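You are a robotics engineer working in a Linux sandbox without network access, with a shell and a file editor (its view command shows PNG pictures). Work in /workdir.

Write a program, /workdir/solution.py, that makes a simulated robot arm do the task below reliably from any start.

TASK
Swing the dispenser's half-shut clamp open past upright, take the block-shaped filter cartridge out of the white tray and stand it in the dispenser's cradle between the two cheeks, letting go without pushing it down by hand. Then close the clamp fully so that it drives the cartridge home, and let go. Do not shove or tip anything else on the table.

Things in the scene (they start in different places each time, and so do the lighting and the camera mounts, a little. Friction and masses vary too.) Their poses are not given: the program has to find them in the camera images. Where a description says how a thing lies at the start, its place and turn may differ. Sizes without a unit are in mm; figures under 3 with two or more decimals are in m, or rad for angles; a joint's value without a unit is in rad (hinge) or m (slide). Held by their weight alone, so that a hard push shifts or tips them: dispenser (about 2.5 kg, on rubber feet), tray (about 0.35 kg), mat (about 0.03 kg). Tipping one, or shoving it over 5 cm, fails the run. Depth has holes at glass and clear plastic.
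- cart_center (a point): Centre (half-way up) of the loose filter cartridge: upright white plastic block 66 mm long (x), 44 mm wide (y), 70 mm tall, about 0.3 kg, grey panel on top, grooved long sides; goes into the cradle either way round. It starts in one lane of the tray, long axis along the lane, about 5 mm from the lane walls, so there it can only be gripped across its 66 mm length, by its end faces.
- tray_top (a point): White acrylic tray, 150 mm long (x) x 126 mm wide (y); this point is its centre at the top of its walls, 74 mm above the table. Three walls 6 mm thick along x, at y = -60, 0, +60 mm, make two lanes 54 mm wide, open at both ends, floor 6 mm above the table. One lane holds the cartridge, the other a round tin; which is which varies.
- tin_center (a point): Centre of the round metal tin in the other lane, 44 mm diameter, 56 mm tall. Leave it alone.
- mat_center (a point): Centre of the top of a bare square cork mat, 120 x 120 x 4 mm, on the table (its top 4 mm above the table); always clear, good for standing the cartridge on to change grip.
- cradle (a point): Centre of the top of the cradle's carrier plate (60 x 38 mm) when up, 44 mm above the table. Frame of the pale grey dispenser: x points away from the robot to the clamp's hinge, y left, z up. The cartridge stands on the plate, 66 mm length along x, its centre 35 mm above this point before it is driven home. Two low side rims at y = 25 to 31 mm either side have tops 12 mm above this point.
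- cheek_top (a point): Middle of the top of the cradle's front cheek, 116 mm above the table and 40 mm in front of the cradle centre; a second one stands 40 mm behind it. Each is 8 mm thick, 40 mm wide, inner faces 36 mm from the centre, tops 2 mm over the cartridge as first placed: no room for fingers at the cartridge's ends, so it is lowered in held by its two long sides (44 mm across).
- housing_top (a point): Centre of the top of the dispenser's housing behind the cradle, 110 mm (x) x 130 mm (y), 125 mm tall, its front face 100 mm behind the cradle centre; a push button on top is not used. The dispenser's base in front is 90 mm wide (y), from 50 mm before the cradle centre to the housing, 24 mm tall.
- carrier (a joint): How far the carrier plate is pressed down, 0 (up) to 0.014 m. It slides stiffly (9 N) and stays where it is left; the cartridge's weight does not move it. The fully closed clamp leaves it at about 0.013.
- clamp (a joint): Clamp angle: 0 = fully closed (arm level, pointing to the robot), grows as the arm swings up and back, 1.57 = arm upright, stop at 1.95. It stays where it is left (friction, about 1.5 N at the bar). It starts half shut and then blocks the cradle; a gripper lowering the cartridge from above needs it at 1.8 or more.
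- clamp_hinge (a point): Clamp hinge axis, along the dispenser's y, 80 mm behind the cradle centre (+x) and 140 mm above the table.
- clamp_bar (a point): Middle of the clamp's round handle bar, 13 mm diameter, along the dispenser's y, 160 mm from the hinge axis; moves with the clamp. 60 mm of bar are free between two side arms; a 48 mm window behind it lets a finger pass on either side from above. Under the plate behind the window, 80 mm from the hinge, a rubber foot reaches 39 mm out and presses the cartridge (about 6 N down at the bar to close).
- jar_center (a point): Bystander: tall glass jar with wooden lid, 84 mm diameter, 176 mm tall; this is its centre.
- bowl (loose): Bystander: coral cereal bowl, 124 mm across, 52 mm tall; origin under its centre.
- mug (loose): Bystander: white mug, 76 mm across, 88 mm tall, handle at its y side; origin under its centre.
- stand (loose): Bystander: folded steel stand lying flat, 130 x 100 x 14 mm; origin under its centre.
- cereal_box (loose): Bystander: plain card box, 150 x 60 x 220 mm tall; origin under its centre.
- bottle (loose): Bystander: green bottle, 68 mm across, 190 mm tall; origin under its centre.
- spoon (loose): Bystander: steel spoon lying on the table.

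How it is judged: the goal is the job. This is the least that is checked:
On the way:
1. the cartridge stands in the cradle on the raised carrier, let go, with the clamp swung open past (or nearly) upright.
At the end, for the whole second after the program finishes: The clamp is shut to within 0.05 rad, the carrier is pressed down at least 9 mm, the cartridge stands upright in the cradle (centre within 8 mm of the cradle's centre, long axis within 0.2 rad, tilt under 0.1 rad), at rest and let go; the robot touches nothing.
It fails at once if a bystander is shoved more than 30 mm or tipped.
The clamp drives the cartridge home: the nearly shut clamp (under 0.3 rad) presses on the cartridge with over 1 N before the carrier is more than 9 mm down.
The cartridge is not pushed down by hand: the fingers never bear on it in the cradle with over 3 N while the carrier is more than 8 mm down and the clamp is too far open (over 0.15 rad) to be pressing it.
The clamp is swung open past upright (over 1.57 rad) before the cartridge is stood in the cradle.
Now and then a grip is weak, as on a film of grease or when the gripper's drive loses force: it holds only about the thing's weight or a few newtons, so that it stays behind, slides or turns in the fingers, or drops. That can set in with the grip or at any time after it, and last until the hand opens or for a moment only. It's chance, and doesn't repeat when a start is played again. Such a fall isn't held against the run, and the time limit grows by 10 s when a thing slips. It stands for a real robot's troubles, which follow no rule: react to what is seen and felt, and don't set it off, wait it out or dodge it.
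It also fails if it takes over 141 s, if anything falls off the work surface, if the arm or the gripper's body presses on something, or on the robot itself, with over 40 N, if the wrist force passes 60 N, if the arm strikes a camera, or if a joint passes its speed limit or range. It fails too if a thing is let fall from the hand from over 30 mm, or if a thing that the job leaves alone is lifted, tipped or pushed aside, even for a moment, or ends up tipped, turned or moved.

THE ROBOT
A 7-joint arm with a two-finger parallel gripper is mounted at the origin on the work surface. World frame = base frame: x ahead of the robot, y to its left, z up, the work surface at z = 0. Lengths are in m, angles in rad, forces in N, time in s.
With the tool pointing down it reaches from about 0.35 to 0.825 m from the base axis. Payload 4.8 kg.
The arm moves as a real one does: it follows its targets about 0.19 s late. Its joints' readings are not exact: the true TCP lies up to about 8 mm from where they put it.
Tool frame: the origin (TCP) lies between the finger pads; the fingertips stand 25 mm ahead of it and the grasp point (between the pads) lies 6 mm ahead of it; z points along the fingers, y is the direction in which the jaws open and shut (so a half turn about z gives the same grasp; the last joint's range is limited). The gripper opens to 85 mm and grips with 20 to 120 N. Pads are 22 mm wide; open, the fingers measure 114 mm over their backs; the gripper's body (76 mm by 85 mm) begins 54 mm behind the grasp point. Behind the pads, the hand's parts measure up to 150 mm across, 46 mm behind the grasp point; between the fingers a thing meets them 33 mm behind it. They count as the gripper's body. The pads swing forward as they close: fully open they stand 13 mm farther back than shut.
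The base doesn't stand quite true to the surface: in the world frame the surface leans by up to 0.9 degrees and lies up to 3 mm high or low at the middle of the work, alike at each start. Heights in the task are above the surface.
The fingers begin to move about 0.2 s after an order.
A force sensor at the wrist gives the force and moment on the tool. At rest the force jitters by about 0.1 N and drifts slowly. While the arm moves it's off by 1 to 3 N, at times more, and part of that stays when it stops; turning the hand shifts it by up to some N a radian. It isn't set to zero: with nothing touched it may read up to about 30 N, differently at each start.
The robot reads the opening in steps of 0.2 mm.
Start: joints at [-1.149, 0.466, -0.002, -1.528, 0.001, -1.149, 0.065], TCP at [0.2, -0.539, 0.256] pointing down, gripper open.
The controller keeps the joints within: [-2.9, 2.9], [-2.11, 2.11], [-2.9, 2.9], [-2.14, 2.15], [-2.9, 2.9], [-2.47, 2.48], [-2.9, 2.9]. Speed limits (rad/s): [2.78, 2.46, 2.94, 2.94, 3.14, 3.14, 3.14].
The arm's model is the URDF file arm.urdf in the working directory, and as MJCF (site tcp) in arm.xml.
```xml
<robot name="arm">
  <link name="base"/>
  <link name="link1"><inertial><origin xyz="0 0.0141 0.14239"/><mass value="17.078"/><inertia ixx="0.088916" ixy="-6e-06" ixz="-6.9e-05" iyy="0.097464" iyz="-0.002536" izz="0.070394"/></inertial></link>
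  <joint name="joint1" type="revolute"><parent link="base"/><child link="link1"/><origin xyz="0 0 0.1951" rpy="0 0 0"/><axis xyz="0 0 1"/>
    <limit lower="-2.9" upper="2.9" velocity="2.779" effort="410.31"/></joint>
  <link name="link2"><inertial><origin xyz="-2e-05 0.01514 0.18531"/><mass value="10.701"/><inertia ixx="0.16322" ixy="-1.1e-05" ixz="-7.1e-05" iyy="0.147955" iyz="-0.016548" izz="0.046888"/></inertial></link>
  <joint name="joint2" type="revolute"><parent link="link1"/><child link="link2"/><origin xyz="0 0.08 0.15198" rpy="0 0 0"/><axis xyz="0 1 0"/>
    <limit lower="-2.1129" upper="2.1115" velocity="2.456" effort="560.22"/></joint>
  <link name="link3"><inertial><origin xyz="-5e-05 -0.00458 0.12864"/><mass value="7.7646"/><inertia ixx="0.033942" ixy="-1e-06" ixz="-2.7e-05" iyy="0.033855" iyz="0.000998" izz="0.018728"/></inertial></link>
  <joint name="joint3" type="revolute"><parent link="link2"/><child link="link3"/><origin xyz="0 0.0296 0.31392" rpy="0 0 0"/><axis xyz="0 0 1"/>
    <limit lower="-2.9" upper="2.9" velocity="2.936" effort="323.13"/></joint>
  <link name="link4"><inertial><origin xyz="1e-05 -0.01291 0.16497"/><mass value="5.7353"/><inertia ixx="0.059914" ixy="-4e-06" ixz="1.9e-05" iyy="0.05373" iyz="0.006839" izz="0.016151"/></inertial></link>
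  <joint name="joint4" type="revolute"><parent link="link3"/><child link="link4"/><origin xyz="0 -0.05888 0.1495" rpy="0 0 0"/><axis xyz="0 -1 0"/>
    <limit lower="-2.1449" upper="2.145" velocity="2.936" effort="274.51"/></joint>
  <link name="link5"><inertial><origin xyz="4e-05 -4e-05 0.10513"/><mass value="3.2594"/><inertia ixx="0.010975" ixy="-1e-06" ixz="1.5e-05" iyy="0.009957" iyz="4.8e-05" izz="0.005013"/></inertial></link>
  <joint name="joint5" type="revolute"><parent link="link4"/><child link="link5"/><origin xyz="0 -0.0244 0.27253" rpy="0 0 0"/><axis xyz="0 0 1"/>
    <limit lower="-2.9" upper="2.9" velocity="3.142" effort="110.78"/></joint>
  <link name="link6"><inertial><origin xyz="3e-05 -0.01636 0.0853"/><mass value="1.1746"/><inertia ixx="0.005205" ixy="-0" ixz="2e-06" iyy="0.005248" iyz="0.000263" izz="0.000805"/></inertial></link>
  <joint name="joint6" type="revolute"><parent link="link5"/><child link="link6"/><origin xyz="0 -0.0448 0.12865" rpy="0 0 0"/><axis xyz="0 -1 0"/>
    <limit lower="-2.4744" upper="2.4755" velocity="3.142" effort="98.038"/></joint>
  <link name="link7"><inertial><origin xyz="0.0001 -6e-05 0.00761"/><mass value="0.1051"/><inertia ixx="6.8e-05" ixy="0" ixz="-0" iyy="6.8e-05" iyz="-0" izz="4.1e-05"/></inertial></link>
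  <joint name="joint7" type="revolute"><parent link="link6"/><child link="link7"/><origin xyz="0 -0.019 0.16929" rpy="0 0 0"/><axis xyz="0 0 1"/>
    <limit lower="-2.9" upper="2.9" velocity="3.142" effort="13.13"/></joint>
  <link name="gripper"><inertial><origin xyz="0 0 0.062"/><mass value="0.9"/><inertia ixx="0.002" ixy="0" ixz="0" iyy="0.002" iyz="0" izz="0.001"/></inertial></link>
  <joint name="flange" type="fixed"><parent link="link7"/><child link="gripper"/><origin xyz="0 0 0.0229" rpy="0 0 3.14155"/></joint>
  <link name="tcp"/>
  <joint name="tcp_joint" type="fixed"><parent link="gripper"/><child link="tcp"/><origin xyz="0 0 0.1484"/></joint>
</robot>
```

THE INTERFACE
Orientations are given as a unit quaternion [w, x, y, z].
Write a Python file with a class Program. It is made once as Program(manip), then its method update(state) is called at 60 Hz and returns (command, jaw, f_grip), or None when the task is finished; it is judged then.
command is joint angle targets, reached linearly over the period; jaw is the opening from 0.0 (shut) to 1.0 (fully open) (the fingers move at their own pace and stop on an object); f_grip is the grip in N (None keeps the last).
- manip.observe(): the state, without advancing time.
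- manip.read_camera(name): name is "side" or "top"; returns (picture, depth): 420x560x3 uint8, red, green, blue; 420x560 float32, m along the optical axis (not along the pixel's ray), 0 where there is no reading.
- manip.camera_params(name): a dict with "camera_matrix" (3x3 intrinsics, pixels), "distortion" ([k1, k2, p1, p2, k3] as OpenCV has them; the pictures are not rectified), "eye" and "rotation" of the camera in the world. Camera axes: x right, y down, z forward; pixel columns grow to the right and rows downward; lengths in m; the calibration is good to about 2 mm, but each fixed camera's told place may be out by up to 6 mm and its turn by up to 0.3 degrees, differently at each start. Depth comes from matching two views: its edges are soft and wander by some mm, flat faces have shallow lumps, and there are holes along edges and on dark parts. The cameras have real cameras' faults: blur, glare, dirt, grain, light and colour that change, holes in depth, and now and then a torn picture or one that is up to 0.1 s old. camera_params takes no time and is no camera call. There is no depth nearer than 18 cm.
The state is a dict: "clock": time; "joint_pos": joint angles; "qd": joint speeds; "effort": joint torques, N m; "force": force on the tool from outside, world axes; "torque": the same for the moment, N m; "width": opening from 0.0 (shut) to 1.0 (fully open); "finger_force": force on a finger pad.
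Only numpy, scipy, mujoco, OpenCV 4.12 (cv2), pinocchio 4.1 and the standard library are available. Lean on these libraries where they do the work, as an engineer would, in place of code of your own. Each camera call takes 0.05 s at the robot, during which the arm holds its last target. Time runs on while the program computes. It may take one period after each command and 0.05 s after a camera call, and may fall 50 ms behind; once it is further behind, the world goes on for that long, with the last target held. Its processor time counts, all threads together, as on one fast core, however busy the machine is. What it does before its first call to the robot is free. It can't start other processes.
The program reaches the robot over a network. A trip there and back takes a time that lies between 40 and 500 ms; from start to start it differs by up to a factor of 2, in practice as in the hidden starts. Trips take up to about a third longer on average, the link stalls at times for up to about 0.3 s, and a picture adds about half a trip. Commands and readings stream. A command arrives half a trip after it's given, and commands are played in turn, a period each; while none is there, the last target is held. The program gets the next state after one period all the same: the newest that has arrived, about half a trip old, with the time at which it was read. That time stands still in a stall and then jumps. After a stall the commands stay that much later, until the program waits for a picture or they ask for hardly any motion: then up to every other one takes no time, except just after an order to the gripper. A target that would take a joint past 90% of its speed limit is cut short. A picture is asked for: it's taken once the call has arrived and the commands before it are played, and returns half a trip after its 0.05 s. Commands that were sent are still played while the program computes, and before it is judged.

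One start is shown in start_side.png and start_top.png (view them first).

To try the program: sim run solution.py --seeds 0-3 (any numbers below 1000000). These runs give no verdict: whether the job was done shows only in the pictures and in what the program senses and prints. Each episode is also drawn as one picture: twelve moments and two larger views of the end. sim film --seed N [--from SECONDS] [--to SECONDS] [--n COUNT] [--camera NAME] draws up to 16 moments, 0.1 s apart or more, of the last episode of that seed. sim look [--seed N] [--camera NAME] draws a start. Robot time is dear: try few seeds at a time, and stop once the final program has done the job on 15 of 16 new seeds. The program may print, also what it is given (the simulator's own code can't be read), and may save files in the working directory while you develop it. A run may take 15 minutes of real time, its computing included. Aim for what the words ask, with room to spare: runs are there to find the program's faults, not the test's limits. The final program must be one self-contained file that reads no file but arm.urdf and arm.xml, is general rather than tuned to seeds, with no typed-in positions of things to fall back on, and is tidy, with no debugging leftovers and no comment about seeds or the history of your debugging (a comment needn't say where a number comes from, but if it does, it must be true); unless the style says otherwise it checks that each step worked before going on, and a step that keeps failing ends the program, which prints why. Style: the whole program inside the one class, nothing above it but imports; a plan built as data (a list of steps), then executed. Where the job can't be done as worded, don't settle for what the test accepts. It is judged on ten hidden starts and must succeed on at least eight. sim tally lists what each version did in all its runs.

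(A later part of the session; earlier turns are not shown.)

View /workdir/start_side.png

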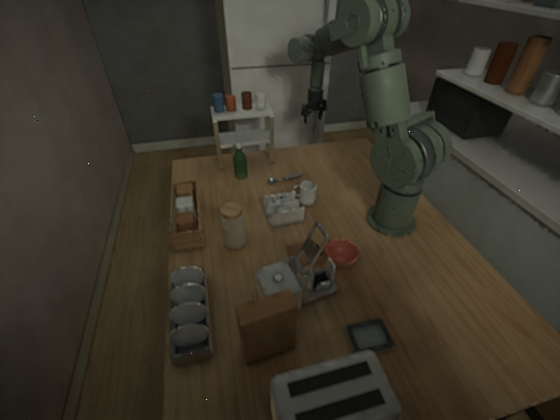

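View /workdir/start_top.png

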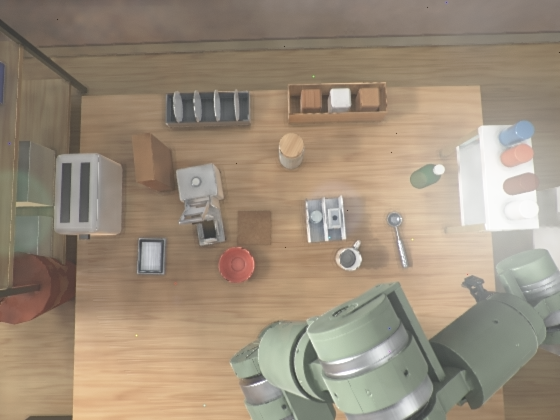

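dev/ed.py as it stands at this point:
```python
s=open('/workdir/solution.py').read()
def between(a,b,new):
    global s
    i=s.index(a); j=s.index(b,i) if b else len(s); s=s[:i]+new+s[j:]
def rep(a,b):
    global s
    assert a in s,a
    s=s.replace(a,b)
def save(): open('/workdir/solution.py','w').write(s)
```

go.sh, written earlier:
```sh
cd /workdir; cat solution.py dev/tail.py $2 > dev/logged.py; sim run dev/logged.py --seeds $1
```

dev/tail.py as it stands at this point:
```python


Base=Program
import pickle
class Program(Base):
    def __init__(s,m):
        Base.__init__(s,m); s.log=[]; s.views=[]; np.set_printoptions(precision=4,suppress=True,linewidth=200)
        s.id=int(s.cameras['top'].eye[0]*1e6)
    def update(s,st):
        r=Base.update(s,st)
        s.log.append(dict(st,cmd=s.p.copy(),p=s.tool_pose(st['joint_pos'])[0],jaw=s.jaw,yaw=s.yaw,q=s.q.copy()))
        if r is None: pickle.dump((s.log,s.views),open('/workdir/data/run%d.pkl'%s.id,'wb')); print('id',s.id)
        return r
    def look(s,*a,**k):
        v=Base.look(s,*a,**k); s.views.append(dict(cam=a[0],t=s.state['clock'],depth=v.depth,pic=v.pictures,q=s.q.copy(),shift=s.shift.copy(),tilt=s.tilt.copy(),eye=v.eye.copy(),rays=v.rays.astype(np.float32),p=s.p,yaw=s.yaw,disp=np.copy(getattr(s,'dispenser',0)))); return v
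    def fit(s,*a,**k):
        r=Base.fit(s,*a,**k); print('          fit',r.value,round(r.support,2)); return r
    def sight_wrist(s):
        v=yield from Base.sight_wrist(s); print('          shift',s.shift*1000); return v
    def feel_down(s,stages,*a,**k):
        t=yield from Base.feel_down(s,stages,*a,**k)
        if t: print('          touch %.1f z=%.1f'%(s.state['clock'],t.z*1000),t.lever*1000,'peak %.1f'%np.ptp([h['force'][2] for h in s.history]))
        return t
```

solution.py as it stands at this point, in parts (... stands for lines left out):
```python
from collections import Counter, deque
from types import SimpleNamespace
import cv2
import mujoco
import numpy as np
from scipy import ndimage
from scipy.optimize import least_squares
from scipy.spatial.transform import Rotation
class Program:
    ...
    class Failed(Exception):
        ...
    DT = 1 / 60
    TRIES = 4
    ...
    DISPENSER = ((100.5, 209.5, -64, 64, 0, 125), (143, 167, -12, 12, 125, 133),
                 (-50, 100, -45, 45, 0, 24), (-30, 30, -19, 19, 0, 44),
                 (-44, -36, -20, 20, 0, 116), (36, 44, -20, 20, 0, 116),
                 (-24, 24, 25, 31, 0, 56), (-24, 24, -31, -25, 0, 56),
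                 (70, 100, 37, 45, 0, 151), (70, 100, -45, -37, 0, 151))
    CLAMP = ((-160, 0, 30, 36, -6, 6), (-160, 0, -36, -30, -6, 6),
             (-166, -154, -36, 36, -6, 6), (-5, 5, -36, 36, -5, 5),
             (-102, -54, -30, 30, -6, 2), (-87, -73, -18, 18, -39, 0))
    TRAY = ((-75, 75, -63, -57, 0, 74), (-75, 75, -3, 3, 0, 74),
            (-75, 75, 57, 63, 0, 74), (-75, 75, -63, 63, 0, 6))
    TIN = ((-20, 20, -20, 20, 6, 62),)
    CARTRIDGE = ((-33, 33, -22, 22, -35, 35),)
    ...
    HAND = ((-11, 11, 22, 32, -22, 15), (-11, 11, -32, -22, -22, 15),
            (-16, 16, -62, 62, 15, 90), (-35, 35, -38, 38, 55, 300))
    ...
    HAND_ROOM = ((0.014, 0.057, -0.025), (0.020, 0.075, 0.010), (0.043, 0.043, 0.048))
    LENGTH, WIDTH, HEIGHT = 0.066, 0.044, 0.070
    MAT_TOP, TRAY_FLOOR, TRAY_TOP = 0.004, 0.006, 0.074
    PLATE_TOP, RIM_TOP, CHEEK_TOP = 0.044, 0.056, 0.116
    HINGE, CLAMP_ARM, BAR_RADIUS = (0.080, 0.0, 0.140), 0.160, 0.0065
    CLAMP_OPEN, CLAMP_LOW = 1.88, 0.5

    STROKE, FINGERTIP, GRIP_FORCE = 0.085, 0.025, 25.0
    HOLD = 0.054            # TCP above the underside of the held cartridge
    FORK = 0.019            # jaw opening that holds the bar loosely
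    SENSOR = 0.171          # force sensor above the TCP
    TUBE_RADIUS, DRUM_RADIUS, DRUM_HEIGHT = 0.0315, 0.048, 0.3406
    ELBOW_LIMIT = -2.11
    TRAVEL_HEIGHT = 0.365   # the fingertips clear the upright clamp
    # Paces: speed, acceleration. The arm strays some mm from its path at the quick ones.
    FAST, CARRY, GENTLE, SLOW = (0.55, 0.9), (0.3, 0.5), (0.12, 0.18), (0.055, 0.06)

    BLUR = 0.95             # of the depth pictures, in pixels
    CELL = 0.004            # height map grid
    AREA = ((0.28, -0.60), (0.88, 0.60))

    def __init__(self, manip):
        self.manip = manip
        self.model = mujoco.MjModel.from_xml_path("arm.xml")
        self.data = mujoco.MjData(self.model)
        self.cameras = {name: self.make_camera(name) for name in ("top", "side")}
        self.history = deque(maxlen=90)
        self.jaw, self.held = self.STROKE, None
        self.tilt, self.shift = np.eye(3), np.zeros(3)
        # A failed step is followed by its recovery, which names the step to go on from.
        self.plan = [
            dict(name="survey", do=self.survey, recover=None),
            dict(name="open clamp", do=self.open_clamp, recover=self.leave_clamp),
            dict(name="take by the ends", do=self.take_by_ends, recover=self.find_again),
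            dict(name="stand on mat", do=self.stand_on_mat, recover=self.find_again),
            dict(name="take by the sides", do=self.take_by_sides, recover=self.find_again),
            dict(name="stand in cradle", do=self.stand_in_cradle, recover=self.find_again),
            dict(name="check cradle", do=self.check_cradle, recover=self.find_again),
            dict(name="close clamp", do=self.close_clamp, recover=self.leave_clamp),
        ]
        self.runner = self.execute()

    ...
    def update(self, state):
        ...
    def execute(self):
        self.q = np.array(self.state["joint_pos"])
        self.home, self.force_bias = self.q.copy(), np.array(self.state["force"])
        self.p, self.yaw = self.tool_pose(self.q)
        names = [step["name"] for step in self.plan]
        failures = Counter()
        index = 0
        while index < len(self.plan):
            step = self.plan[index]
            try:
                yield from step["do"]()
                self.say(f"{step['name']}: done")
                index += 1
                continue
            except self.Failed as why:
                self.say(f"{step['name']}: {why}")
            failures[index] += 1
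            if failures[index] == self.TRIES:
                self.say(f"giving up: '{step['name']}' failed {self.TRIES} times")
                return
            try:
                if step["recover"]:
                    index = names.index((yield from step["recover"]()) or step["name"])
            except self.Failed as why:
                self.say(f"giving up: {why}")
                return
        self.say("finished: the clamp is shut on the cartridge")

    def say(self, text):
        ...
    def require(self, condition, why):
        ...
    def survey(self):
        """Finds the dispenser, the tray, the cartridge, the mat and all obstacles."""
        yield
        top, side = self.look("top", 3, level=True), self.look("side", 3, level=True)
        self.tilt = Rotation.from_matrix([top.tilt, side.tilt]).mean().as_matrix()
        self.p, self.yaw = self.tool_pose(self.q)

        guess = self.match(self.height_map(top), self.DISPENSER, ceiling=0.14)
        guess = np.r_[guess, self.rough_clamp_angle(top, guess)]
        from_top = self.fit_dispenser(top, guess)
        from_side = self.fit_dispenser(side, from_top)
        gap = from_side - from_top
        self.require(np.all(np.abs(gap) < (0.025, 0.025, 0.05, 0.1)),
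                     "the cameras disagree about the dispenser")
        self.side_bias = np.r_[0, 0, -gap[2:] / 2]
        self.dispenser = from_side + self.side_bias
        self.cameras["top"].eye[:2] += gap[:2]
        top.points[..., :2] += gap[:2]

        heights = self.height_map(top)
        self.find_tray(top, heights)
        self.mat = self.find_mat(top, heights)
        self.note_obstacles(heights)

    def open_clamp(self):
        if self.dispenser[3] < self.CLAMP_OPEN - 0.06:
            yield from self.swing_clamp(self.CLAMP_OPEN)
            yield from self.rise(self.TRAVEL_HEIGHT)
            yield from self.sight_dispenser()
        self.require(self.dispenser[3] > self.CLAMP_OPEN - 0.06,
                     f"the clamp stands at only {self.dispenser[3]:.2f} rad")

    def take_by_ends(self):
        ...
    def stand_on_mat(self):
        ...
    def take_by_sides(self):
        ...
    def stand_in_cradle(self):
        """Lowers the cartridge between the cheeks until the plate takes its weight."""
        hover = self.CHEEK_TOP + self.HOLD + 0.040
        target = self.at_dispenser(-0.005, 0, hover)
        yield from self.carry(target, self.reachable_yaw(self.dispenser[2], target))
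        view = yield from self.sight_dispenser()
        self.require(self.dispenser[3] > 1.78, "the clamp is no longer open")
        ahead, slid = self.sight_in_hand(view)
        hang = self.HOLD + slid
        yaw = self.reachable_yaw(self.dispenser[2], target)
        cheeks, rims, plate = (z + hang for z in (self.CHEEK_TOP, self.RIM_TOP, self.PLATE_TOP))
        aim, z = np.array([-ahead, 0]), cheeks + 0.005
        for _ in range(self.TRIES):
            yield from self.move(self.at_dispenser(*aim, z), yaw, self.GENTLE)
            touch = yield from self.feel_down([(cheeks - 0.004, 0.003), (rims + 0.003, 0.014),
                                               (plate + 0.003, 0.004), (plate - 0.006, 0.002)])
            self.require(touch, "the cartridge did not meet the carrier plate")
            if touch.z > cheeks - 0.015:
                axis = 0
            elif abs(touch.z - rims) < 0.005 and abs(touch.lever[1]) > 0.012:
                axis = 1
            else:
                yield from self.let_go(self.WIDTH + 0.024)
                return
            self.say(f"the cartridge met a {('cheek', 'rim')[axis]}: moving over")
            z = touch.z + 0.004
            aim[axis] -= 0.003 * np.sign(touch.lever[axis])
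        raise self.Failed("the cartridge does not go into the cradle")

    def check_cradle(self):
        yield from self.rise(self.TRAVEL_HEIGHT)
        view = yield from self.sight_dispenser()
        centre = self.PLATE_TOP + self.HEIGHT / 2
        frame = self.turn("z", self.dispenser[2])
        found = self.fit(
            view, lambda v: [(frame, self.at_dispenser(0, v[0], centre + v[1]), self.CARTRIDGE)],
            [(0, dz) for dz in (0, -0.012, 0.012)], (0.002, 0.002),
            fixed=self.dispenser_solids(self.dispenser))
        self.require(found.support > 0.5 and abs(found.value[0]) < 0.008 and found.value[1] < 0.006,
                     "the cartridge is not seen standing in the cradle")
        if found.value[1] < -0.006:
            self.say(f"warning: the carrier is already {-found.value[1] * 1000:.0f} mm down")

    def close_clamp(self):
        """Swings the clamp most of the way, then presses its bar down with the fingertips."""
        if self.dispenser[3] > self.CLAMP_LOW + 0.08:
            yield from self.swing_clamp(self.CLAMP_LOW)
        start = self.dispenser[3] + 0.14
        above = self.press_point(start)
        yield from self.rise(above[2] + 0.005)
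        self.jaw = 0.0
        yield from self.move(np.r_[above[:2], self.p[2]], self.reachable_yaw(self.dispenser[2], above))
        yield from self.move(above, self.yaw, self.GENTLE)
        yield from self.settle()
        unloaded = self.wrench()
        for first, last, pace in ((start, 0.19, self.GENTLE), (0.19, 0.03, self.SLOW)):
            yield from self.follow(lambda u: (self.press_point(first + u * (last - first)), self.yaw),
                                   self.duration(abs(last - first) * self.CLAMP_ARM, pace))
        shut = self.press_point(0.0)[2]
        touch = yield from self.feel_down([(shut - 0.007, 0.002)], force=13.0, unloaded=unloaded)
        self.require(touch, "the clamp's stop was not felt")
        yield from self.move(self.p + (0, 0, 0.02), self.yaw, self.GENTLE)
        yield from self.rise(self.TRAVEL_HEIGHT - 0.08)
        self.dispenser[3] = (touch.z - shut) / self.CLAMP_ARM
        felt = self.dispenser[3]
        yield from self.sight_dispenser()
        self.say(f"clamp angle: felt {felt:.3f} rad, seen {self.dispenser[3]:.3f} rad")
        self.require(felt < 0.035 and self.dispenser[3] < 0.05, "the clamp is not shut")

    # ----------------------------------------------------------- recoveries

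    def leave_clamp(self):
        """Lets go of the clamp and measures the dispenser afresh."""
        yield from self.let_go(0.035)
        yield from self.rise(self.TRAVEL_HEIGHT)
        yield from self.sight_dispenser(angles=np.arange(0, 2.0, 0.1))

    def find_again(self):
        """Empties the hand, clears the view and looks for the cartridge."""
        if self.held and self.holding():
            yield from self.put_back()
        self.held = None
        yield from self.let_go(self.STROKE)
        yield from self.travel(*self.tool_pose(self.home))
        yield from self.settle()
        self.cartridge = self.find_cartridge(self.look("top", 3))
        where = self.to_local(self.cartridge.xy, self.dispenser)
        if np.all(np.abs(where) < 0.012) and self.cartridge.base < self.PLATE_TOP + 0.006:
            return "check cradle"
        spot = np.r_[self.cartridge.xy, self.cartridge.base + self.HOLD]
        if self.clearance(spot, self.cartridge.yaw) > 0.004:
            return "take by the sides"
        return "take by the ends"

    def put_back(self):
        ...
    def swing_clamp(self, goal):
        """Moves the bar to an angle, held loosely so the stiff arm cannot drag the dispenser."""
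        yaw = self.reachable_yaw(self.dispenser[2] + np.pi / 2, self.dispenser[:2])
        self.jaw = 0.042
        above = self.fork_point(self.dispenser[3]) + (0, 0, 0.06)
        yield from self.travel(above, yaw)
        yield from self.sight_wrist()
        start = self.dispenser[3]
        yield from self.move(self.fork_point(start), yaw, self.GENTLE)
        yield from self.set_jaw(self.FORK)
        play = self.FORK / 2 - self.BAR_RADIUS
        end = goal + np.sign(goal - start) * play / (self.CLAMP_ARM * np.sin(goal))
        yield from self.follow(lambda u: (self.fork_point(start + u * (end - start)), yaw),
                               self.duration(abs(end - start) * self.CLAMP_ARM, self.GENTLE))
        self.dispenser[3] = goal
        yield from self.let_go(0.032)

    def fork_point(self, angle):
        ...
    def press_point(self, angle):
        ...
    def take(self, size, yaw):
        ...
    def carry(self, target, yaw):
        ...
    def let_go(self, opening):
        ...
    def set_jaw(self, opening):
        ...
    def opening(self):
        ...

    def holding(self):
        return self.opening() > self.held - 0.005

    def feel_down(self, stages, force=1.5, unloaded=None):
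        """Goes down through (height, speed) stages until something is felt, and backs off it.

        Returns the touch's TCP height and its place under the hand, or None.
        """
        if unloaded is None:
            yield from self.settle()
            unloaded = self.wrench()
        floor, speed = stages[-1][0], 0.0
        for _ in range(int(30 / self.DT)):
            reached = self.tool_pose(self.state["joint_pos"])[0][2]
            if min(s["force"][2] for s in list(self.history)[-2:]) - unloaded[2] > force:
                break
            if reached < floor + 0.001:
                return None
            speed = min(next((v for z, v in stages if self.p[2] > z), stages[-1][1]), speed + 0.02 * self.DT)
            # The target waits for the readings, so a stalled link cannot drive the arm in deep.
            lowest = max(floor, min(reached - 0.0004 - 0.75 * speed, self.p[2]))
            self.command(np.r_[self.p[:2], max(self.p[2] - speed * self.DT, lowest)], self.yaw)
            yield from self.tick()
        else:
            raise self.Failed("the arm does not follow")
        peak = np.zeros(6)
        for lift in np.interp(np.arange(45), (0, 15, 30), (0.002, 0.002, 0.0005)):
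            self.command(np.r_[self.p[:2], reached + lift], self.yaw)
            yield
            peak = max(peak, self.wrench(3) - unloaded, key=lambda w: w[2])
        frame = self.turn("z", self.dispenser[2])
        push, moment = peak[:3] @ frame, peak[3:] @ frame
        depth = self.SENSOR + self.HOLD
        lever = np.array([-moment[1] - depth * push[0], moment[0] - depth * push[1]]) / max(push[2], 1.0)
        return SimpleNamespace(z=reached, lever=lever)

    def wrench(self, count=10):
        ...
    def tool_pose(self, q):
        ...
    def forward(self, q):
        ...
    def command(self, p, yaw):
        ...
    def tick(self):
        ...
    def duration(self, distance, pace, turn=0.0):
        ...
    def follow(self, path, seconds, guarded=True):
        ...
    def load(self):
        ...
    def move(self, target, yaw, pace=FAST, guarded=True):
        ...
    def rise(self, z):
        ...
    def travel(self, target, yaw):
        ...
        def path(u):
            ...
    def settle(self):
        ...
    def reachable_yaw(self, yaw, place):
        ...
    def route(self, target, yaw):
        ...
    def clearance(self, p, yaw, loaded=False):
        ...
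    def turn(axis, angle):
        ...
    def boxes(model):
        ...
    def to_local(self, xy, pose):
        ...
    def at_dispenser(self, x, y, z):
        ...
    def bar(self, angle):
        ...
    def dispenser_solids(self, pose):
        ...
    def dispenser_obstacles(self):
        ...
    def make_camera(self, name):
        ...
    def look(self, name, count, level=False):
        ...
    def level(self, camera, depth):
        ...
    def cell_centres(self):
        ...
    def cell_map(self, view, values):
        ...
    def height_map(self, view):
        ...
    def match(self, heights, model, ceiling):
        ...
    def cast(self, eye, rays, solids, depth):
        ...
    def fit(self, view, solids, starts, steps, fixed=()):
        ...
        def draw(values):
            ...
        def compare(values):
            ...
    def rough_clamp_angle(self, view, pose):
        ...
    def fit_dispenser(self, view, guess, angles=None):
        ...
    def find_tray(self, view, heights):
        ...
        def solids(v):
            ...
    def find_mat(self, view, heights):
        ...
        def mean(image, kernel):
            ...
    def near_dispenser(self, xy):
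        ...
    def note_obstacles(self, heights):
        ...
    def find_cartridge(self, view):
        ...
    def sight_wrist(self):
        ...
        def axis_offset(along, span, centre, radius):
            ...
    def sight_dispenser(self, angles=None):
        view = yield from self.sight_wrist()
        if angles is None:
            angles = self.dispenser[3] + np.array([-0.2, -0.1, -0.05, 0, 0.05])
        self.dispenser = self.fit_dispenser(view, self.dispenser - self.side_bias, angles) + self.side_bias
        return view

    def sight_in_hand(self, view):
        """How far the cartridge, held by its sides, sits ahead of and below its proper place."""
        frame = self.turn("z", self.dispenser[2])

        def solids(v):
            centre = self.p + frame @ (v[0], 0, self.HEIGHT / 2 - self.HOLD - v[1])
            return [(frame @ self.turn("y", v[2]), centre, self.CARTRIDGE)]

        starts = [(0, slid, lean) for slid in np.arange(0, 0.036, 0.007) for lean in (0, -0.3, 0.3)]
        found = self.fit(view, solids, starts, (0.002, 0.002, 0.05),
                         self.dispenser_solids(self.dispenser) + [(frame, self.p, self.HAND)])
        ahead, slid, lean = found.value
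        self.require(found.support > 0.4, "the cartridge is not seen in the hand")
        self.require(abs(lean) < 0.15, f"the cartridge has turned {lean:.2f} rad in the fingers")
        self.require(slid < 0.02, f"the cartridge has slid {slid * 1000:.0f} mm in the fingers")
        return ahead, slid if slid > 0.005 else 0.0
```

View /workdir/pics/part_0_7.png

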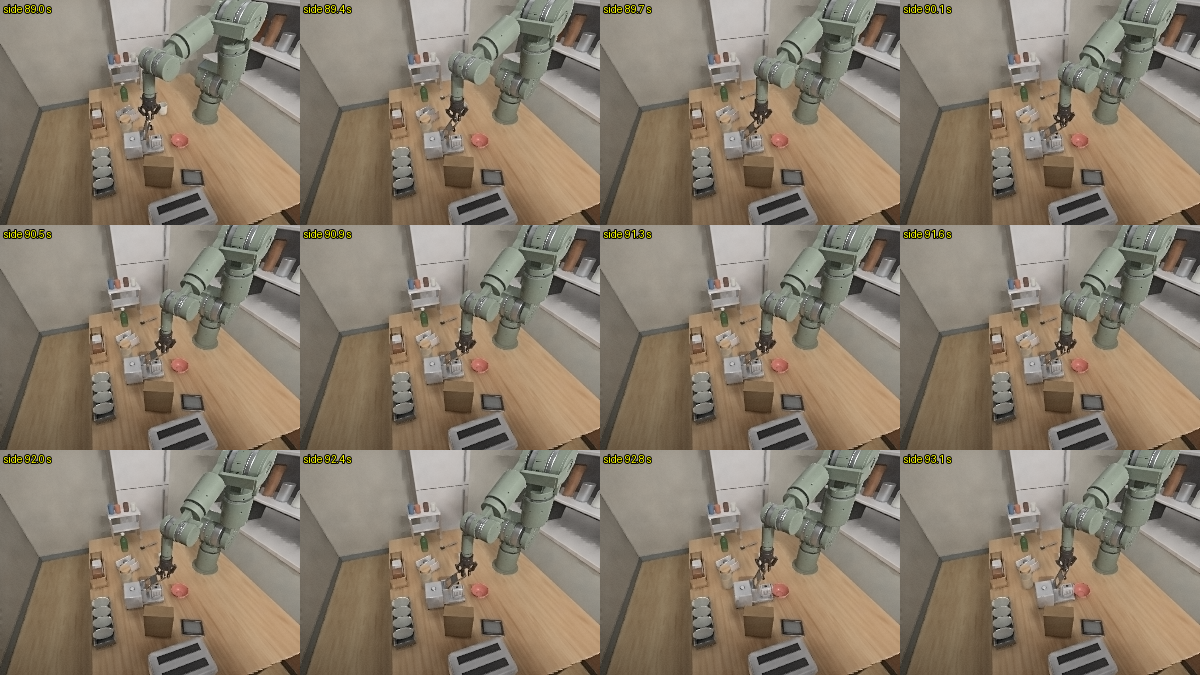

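```bash
cd /workdir/dev; python w.py 354593 367631 344201 352976 | grep "in hand"; python - <<'E'
from ed import *
between("    def sight_in_hand",None,'''    def sight_in_hand(self, view):
        """Where the cartridge, held by its sides, is seen: its offset (x, y) from the TCP
        along the dispenser's axes, and how far it has slid down in the fingers."""
        frame = self.turn("z", self.dispenser[2])

        def solids(v):
            centre = self.p + frame @ (v[0], v[1], self.HEIGHT / 2 - self.HOLD - v[2])
            return [(frame @ self.turn("y", v[3]), centre, self.CARTRIDGE)]

        starts = [(0, 0, slid, lean) for slid in np.arange(0, 0.036, 0.007) for lean in (0, -0.3, 0.3)]
        found = self.fit(view, solids, starts, (0.002, 0.002, 0.002, 0.05),
                         self.dispenser_solids(self.dispenser) + [(frame, self.p, self.HAND)])
        slid, lean = found.value[2:]
        self.require(found.support > 0.4, "the cartridge is not seen in the hand")
        self.require(abs(lean) < 0.15, f"the cartridge has turned {lean:.2f} rad in the fingers")
        self.require(slid < 0.02, f"the cartridge has slid {slid * 1000:.0f} mm in the fingers")
        return found.value[:2], slid if slid > 0.005 else 0.0
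''')
between("        ahead, slid = ","    def check_cradle",'''        offset, slid = self.sight_in_hand(view)
        yaw = self.reachable_yaw(self.dispenser[2], target)
        cheeks, rims, plate = np.array([self.CHEEK_TOP, self.RIM_TOP, self.PLATE_TOP]) + self.HOLD + slid
        aim, z = -offset, cheeks + 0.005
        for _ in range(2 * self.TRIES):
            yield from self.move(self.at_dispenser(*aim, z), yaw, self.GENTLE)
            touch = yield from self.feel_down([(cheeks - 0.004, 0.003), (rims + 0.003, 0.014),
                                               (plate + 0.003, 0.004), (plate - 0.016, 0.002)])
            self.require(touch, "the cartridge did not meet the carrier plate")
            z = touch.z + 0.004
            axis = np.argmax(np.abs(touch.push[:2]))
            if abs(touch.push[axis]) > 0.8 * touch.push[2]:
                self.say("the cartridge rubs: moving over")
                aim[axis] += 0.0018 * np.sign(touch.push[axis])
                z = touch.z
            elif touch.z > cheeks - 0.015:
                self.say("the cartridge met a cheek: moving over")
                aim[0] -= 0.003 * np.sign(touch.lever[0])
            elif abs(touch.z - rims) < 0.005 and abs(touch.lever[1]) > 0.012:
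                self.say("the cartridge met a rim: moving over")
                aim[1] -= 0.003 * np.sign(touch.lever[1])
            elif touch.z < plate + 0.004 or touch.push[2] > 3.0:
                yield from self.let_go(self.STROKE)
                return
            if z > touch.z:
                yield from self.move(np.r_[self.p[:2], z], yaw, self.SLOW)
        raise self.Failed("the cartridge does not go into the cradle")

''')
rep("key=lambda w: w[2])","key=lambda w: np.linalg.norm(w[:3]))")
rep("        peak = np.zeros(6)\n","        peak = self.wrench(2) - unloaded\n")
rep("SimpleNamespace(z=reached, lever=lever)","SimpleNamespace(z=reached, push=push, lever=lever)")
rep("Returns the touch's TCP height and its place under the hand, or None.","Returns None, or the touch: the TCP's height, and along the dispenser's axes\n        the push on the hand and the place under the hand where it acts.")
between("    def close_clamp","        self.jaw = 0.0",'''    def lower_clamp(self):
        if self.dispenser[3] > self.CLAMP_LOW + 0.12:
            yield from self.swing_clamp(self.CLAMP_LOW)
        self.require(self.dispenser[3] <= self.CLAMP_LOW + 0.12,
                     f"the clamp still stands at {self.dispenser[3]:.2f} rad")

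    def press_clamp(self):
        """Presses the bar down with the shut fingertips until the clamp meets its stop."""
        start = max(self.dispenser[3], 0.1) + 0.14
        above = self.press_point(start)
        yield from self.rise(above[2] + 0.005)
''')
rep("""            yield from self.swing_clamp(self.CLAMP_OPEN)
            yield from self.rise(self.TRAVEL_HEIGHT)
            yield from self.sight_dispenser()
""","""            yield from self.swing_clamp(self.CLAMP_OPEN)
""")
rep("""        yield from self.let_go(0.032)
""","""        yield from self.leave_bar(goal + np.linspace(-0.2, 0.2, 5))

    def leave_bar(self, angles):
        \"\"\"Opens the jaws well clear of the bar, rises off it and measures the clamp.\"\"\"
        yield from self.let_go(self.FORK_OPEN)
        yield from self.move(self.p + (0, 0, 0.06), self.yaw, self.GENTLE)
        yield from self.sight_dispenser(angles)
""")
between("    def leave_clamp","    def find_again",'''    def reopen(self):
        yield from self.leave_bar(np.arange(0, 2.0, 0.1))
        return "open clamp"

    def reclose(self):
        yield from self.leave_bar(np.arange(0, 2.0, 0.1))
        return "lower clamp"

''')
rep('do=self.open_clamp, recover=self.leave_clamp','do=self.open_clamp, recover=self.reopen')
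rep('''            dict(name="close clamp", do=self.close_clamp, recover=self.leave_clamp),''','''            dict(name="lower clamp", do=self.lower_clamp, recover=self.reclose),
            dict(name="press clamp", do=self.press_clamp, recover=self.reclose),''')
rep('names.index((yield from step["recover"]()) or step["name"])','names.index((yield from step["recover"]()))')
rep("self.jaw = 0.042","self.jaw = self.FORK_OPEN")
rep("    FORK = 0.019            # jaw opening that holds the bar loosely\n","    FORK, FORK_OPEN = 0.019, 0.052  # jaw openings: loose round the bar, and clear of it\n")
rep("self.side_bias = np.r_[0, 0, -gap[2:] / 2]","self.side_bias = np.r_[self.SIDE_OFFSET, -gap[2:] / 2]")
rep("""        self.cameras["top"].eye[:2] += gap[:2]
        top.points[..., :2] += gap[:2]
""","""        self.cameras["top"].eye[:2] += self.dispenser[:2] - from_top[:2]
        top.points[..., :2] += self.dispenser[:2] - from_top[:2]
""")
rep("    CELL = 0.004 ","    SIDE_OFFSET = (-0.0016, 0.0)  # the cradle as felt, less the cradle as the side camera sees it\n    CELL = 0.004 ")
save()
E
sed -i "s/t.lever\*1000,/t.lever.round(3)*1000,t.push.round(1),/" tail.py
cat > diag.py <<'E'

Logged=Program
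class Program(Logged):
    def feel_down(s,stages,*a,**k):
        if len(stages)!=4 or hasattr(s,'did'): return (yield from Logged.feel_down(s,stages,*a,**k))
        t=yield from Logged.feel_down(s,stages[:2]+[(stages[2][0]+.003,.004)],*a,**k)
        if t: return t
        s.did=1; R=s.turn('z',s.dispenser[2]); p0=s.p.copy(); out=[]
        yield from s.settle(); f0=s.wrench()[:3]
        for ax in(1,0):
            hits=[]
            for sg in(1,-1):
                d=R[:,ax]*sg
                while not(-(s.wrench(2)[:3]-f0)@d>1.5) and (s.p-p0)@d<.011:
                    s.command(s.p+d*.003/60,s.yaw); yield
                hits.append((s.to_local(s.tool_pose(s.state['joint_pos'])[0][:2],s.dispenser)[ax])*1000); print('   hit',hits[-1].round(1),((s.wrench(2)[:3]-f0)@R).round(1))
                s.command(s.p-d*.003,s.yaw); yield
            p0=p0+R[:,ax]*(np.mean(hits)/1000-s.to_local(p0[:2],s.dispenser)[ax]); s.command(s.p-d*.002,s.yaw)
            for _ in range(25): yield
            yield from s.move(p0,s.yaw,s.GENTLE); yield from s.settle()
            out+=[np.mean(hits),hits[0]-hits[1]]
        print('DIAG centre y %.1f play %.1f  x %.1f play %.1f'%tuple(out),s.dispenser)
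        return (yield from Logged.feel_down(s,stages,*a,**k))
E
bash go.sh 6-9 dev/diag.py
```

```text
   in hand [ 2.8 -0.5  0.2 72. ] 0.84375 [12.8  6.5 -1.7]
   in hand [ 3.9  1.4 -2.6 -7.1] 0.923943661971831 [-2.3  5.2 -1.5]
   in hand [ 0.6 -0.1 -0.4  2.1] 0.8633879781420765 [ 3.1  0.6 -1.1]
   in hand [ 0.7  2.   2.1 42.6] 0.8333333333333334 [ 1.7  2.4 -2.6]
seed 6: ran (121.64 s, 1.1 s of it while the program computed)
  peaks (forces smoothed over 0.04 s; joint_speed as a share of its limit): {'wrist_N': 28.29, 'joint_speed': 0.57}
  printed:
              fit [ 0.4406 -0.2475 -0.0577  0.9933] 0.94
              fit [ 0.4415 -0.2451 -0.0552  0.991 ] 0.92
              fit [ 0.5359  0.2411  0.2243 -0.0005 -0.0308 -0.008 ] 0.92
       0.0 s  survey: done
              shift [-2.0737  4.278   3.9823]
              shift [1.101  4.4083 3.3992]
              fit [ 0.4412 -0.2456 -0.0518  1.9064] 0.94
      19.0 s  open clamp: done
              shift [-1.6683  6.8721  1.2625]
      31.4 s  take by the ends: done
              touch 44.5 z=57.7 [-10.  -2.] [-2.9 -1.9 25.5] peak 25.7
      45.4 s  stand on mat: done
      50.7 s  take by the sides: done
              shift [2.7733 0.5608 3.7108]
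              fit [ 0.4413 -0.2456 -0.0534  1.9027] 0.94
              fit [0.0003 0.0031 0.0011 0.0343] 0.86
              touch 67.7 z=112.2 [  2. -23.] [-0.1  0.1  1.9] peak 2.7
      67.7 s  the cartridge met a rim: moving over
       hit 2.2 [ 1.  -2.1  0.6]
       hit -2.8 [-0.7  2.3 -1.6]
       hit 3.0 [-1.5 -0.8 -0.5]
       hit 0.8 [ 1.8 -3.8 -0.8]
    DIAG centre y -0.3 play 5.0  x 1.9 play 2.2 [ 0.4397 -0.2456 -0.0546  1.9039]
              touch 85.8 z=100.8 [16. 12.] [-5.8  1.2 11.8] peak 12.0
      88.3 s  stand in cradle: done
              shift [-3.5472  4.8056  2.8606]
              fit [ 0.442  -0.2469 -0.0439  1.8817] 0.94
              fit [0.0011 0.0009] 0.95
      92.1 s  check cradle: done
              shift [1.0095 4.2043 2.6433]
              shift [-1.7806  5.4684  2.4036]
              fit [ 0.4421 -0.2459 -0.0522  0.4943] 0.91
     106.8 s  lower clamp: done
              touch 115.9 z=174.2 [-3. -6.] [-1.6  5.3 26.8] peak 20.5
              shift [0.2136 5.9501 2.7432]
              fit [ 0.4414 -0.2468 -0.0452 -0.0211] 0.93
     119.9 s  clamp angle: felt 0.017 rad, seen -0.020 rad
     119.9 s  press clamp: done
     119.9 s  finished: the clamp is shut on the cartridge
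    id 380165
seed 7: ran (120.32 s, 1.12 s of it while the program computed)
  peaks (forces smoothed over 0.04 s; joint_speed as a share of its limit): {'wrist_N': 25.16, 'joint_speed': 0.58}
  printed:
              fit [ 0.5019  0.1799 -0.1392  1.3936] 0.95
              fit [ 0.5059  0.1824 -0.1247  1.3805] 0.95
              fit [ 0.6338 -0.1832  0.4035 -0.0023  0.0304 -0.0033] 0.93
       0.0 s  survey: done
              shift [-0.6279  4.4408 -0.5554]
              shift [-1.1463  5.6952 -0.5375]
              fit [ 0.5054  0.1824 -0.1262  1.9009] 0.96
      19.3 s  open clamp: done
              shift [ 2.4184  5.4222 -0.1359]
      31.2 s  take by the ends: done
              touch 45.1 z=58.5 [-17. -12.] [-3.3  1.3 18. ] peak 19.3
      46.0 s  stand on mat: done
      51.2 s  take by the sides: done
              shift [ 0.7655  4.0158 -1.9529]
              fit [ 0.5053  0.1823 -0.1249  1.8999] 0.97
              fit [ 0.0015  0.003  -0.0002 -0.0064] 0.8
       hit 0.3 [-0.9 -2.8 -0.9]
       hit -4.9 [-0.4  2.7 -1. ]
       hit -0.9 [-1.9  3.7 -1. ]
       hit -3.7 [ 1.8 -0.8  0. ]
    DIAG centre y -2.3 play 5.2  x -2.3 play 2.8 [ 0.5037  0.1823 -0.1321  1.9065]
              touch 83.2 z=104.2 [-24.  16.] [ 5.1  1.3 13.2] peak 14.0
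      85.8 s  stand in cradle: done
              shift [-1.873   4.7781 -2.0288]
              fit [ 0.5053  0.1822 -0.1235  1.8994] 0.93
              fit [ 0.0007 -0.0019] 0.92
      89.5 s  check cradle: done
              shift [-1.2138  5.6292 -0.2903]
              shift [-0.6365  5.0159 -1.5102]
              fit [ 0.5051  0.1824 -0.1231  0.5222] 0.92
     104.2 s  lower clamp: done
              touch 114.6 z=171.4 [5. 2.] [-3.9 -0.8 24.9] peak 20.1
              shift [-0.5882  4.5756 -2.0814]
              fit [ 0.5051  0.1824 -0.1232 -0.0019] 0.93
     118.6 s  clamp angle: felt -0.001 rad, seen 0.005 rad
     118.6 s  press clamp: done
     118.6 s  finished: the clamp is shut on the cartridge
    id 339750
seed 8: ran (113.86 s, 1.32 s of it while the program computed)
  peaks (forces smoothed over 0.04 s; joint_speed as a share of its limit): {'wrist_N': 45.93, 'joint_speed': 0.57}
  printed:
              fit [ 0.4724 -0.2266  0.1438  0.8582] 0.94
              fit [ 0.4715 -0.2297  0.1529  0.8328] 0.91
              fit [ 0.4632  0.1554 -0.47   -0.0006  0.0296 -0.0003] 0.92
       0.0 s  survey: done
              shift [-1.3481 -1.5811 -1.0417]
              shift [-1.336  -2.3883 -1.8175]
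              fit [ 0.472  -0.229   0.1462  1.8811] 0.93
      17.1 s  open clamp: done
              shift [-2.728  -1.455  -2.3283]
      28.2 s  take by the ends: done
              touch 39.1 z=63.0 [-23.  -0.] [-2.5 10.3 47.5] peak 47.9
      39.9 s  stand on mat: done
      44.8 s  take by the sides: done
              shift [-1.5453 -1.5963 -0.3518]
              fit [ 0.4714 -0.2299  0.1558  1.8881] 0.92
              fit [ 0.0035 -0.0018  0.0102  0.002 ] 0.96
       hit 6.0 [-0.1 -1.6  1. ]
       hit 0.7 [0.4 1.6 0.8]
       hit -3.8 [-2.   3.5 -0.7]
       hit -6.8 [ 1.7 -0.6  0.4]
    DIAG centre y 3.3 play 5.4  x -5.3 play 3.0 [ 0.4698 -0.2299  0.1512  1.9008]
              touch 76.7 z=114.4 [50.  3.] [-8.7 -0.9  3.5] peak 8.8
      76.7 s  the cartridge rubs: moving over
              touch 80.1 z=112.9 [-23.  11.] [ 4.6  0.5 11.5] peak 11.9
      82.5 s  stand in cradle: done
              shift [-2.7737 -1.4251 -2.1075]
              fit [ 0.4727 -0.2308  0.1586  1.8784] 0.91
              fit [-0.0005 -0.0026] 0.93
      85.5 s  check cradle: done
              shift [-0.5726 -1.6426 -1.5154]
              shift [ 0.693  -3.1259 -2.2015]
              fit [ 0.4718 -0.23    0.1562  0.5357] 0.89
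      98.6 s  lower clamp: done
              touch 108.8 z=171.3 [6. 2.] [-4.8 -0.8 21.3] peak 17.2
              shift [ 0.7344 -3.5133 -2.0254]
              fit [ 0.4705 -0.2296  0.1489 -0.0088] 0.91
     112.2 s  clamp angle: felt -0.001 rad, seen 0.004 rad
     112.2 s  press clamp: done
     112.2 s  finished: the clamp is shut on the cartridge
    id 375022
seed 9: ran (114.51 s, 1.34 s of it while the program computed)
  peaks (forces smoothed over 0.04 s; joint_speed as a share of its limit): {'wrist_N': 25.2, 'joint_speed': 0.57}
  printed:
              fit [0.5088 0.3017 0.1262 1.1391] 0.95
              fit [0.5018 0.3012 0.154  1.1332] 0.94
              fit [ 0.4454 -0.167   0.3897  0.0003 -0.0304 -0.0031] 0.89
       0.0 s  survey: done
              shift [-1.2625  4.6534  0.384 ]
              shift [-1.2633  5.6359  0.8454]
              fit [0.5017 0.301  0.1565 1.8887] 0.96
      18.9 s  open clamp: done
              shift [ 4.4854  4.17   -1.0645]
      30.4 s  take by the ends: done
              touch 44.5 z=57.0 [-28.  -8.] [ 1.1  2.  22.7] peak 23.2
      45.3 s  stand on mat: done
      50.4 s  take by the sides: done
              shift [-0.6851  4.5498 -0.0161]
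              fit [0.502  0.3008 0.1577 1.8814] 0.96
              fit [ 0.0026  0.0031 -0.0022  0.0311] 0.87
       hit 0.1 [-1.3 -3.4 -0.6]
       hit -5.1 [1.4 2.7 0.3]
       hit 0.1 [-1.8 -0.5  0.8]
       hit -5.4 [ 2.  -0.5  0.8]
    DIAG centre y -2.5 play 5.1  x -2.7 play 5.5 [0.5004 0.3008 0.1438 1.8843]
              touch 80.8 z=98.0 [ 10. -26.] [-2.  -0.   8.8] peak 9.0
      81.7 s  stand in cradle: done
              shift [-1.6319  4.1392  0.0212]
              fit [0.5024 0.3009 0.1551 1.8821] 0.93
              fit [0.0011 0.001 ] 0.96
      84.9 s  check cradle: done
              shift [-1.4422  5.3628  0.9228]
              shift [-1.7087  5.1563 -0.898 ]
              fit [0.5019 0.3008 0.1556 0.5462] 0.92
      99.1 s  lower clamp: done
              touch 109.1 z=172.0 [ 6. -1.] [-5.5  1.4 22.9] peak 18.4
              shift [-0.6714  4.3424 -0.8007]
              fit [0.5019 0.301  0.1536 0.0027] 0.92
     112.8 s  clamp angle: felt 0.003 rad, seen 0.006 rad
     112.8 s  press clamp: done
     112.8 s  finished: the clamp is shut on the cartridge
    id 353524
seed 6 drawn, picture: /workdir/pics/film_20_6.png
seed 7 drawn, picture: /workdir/pics/film_20_7.png
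seed 8 drawn, picture: /workdir/pics/film_20_8.png
seed 9 drawn, picture: /workdir/pics/film_20_9.png
4 run
```

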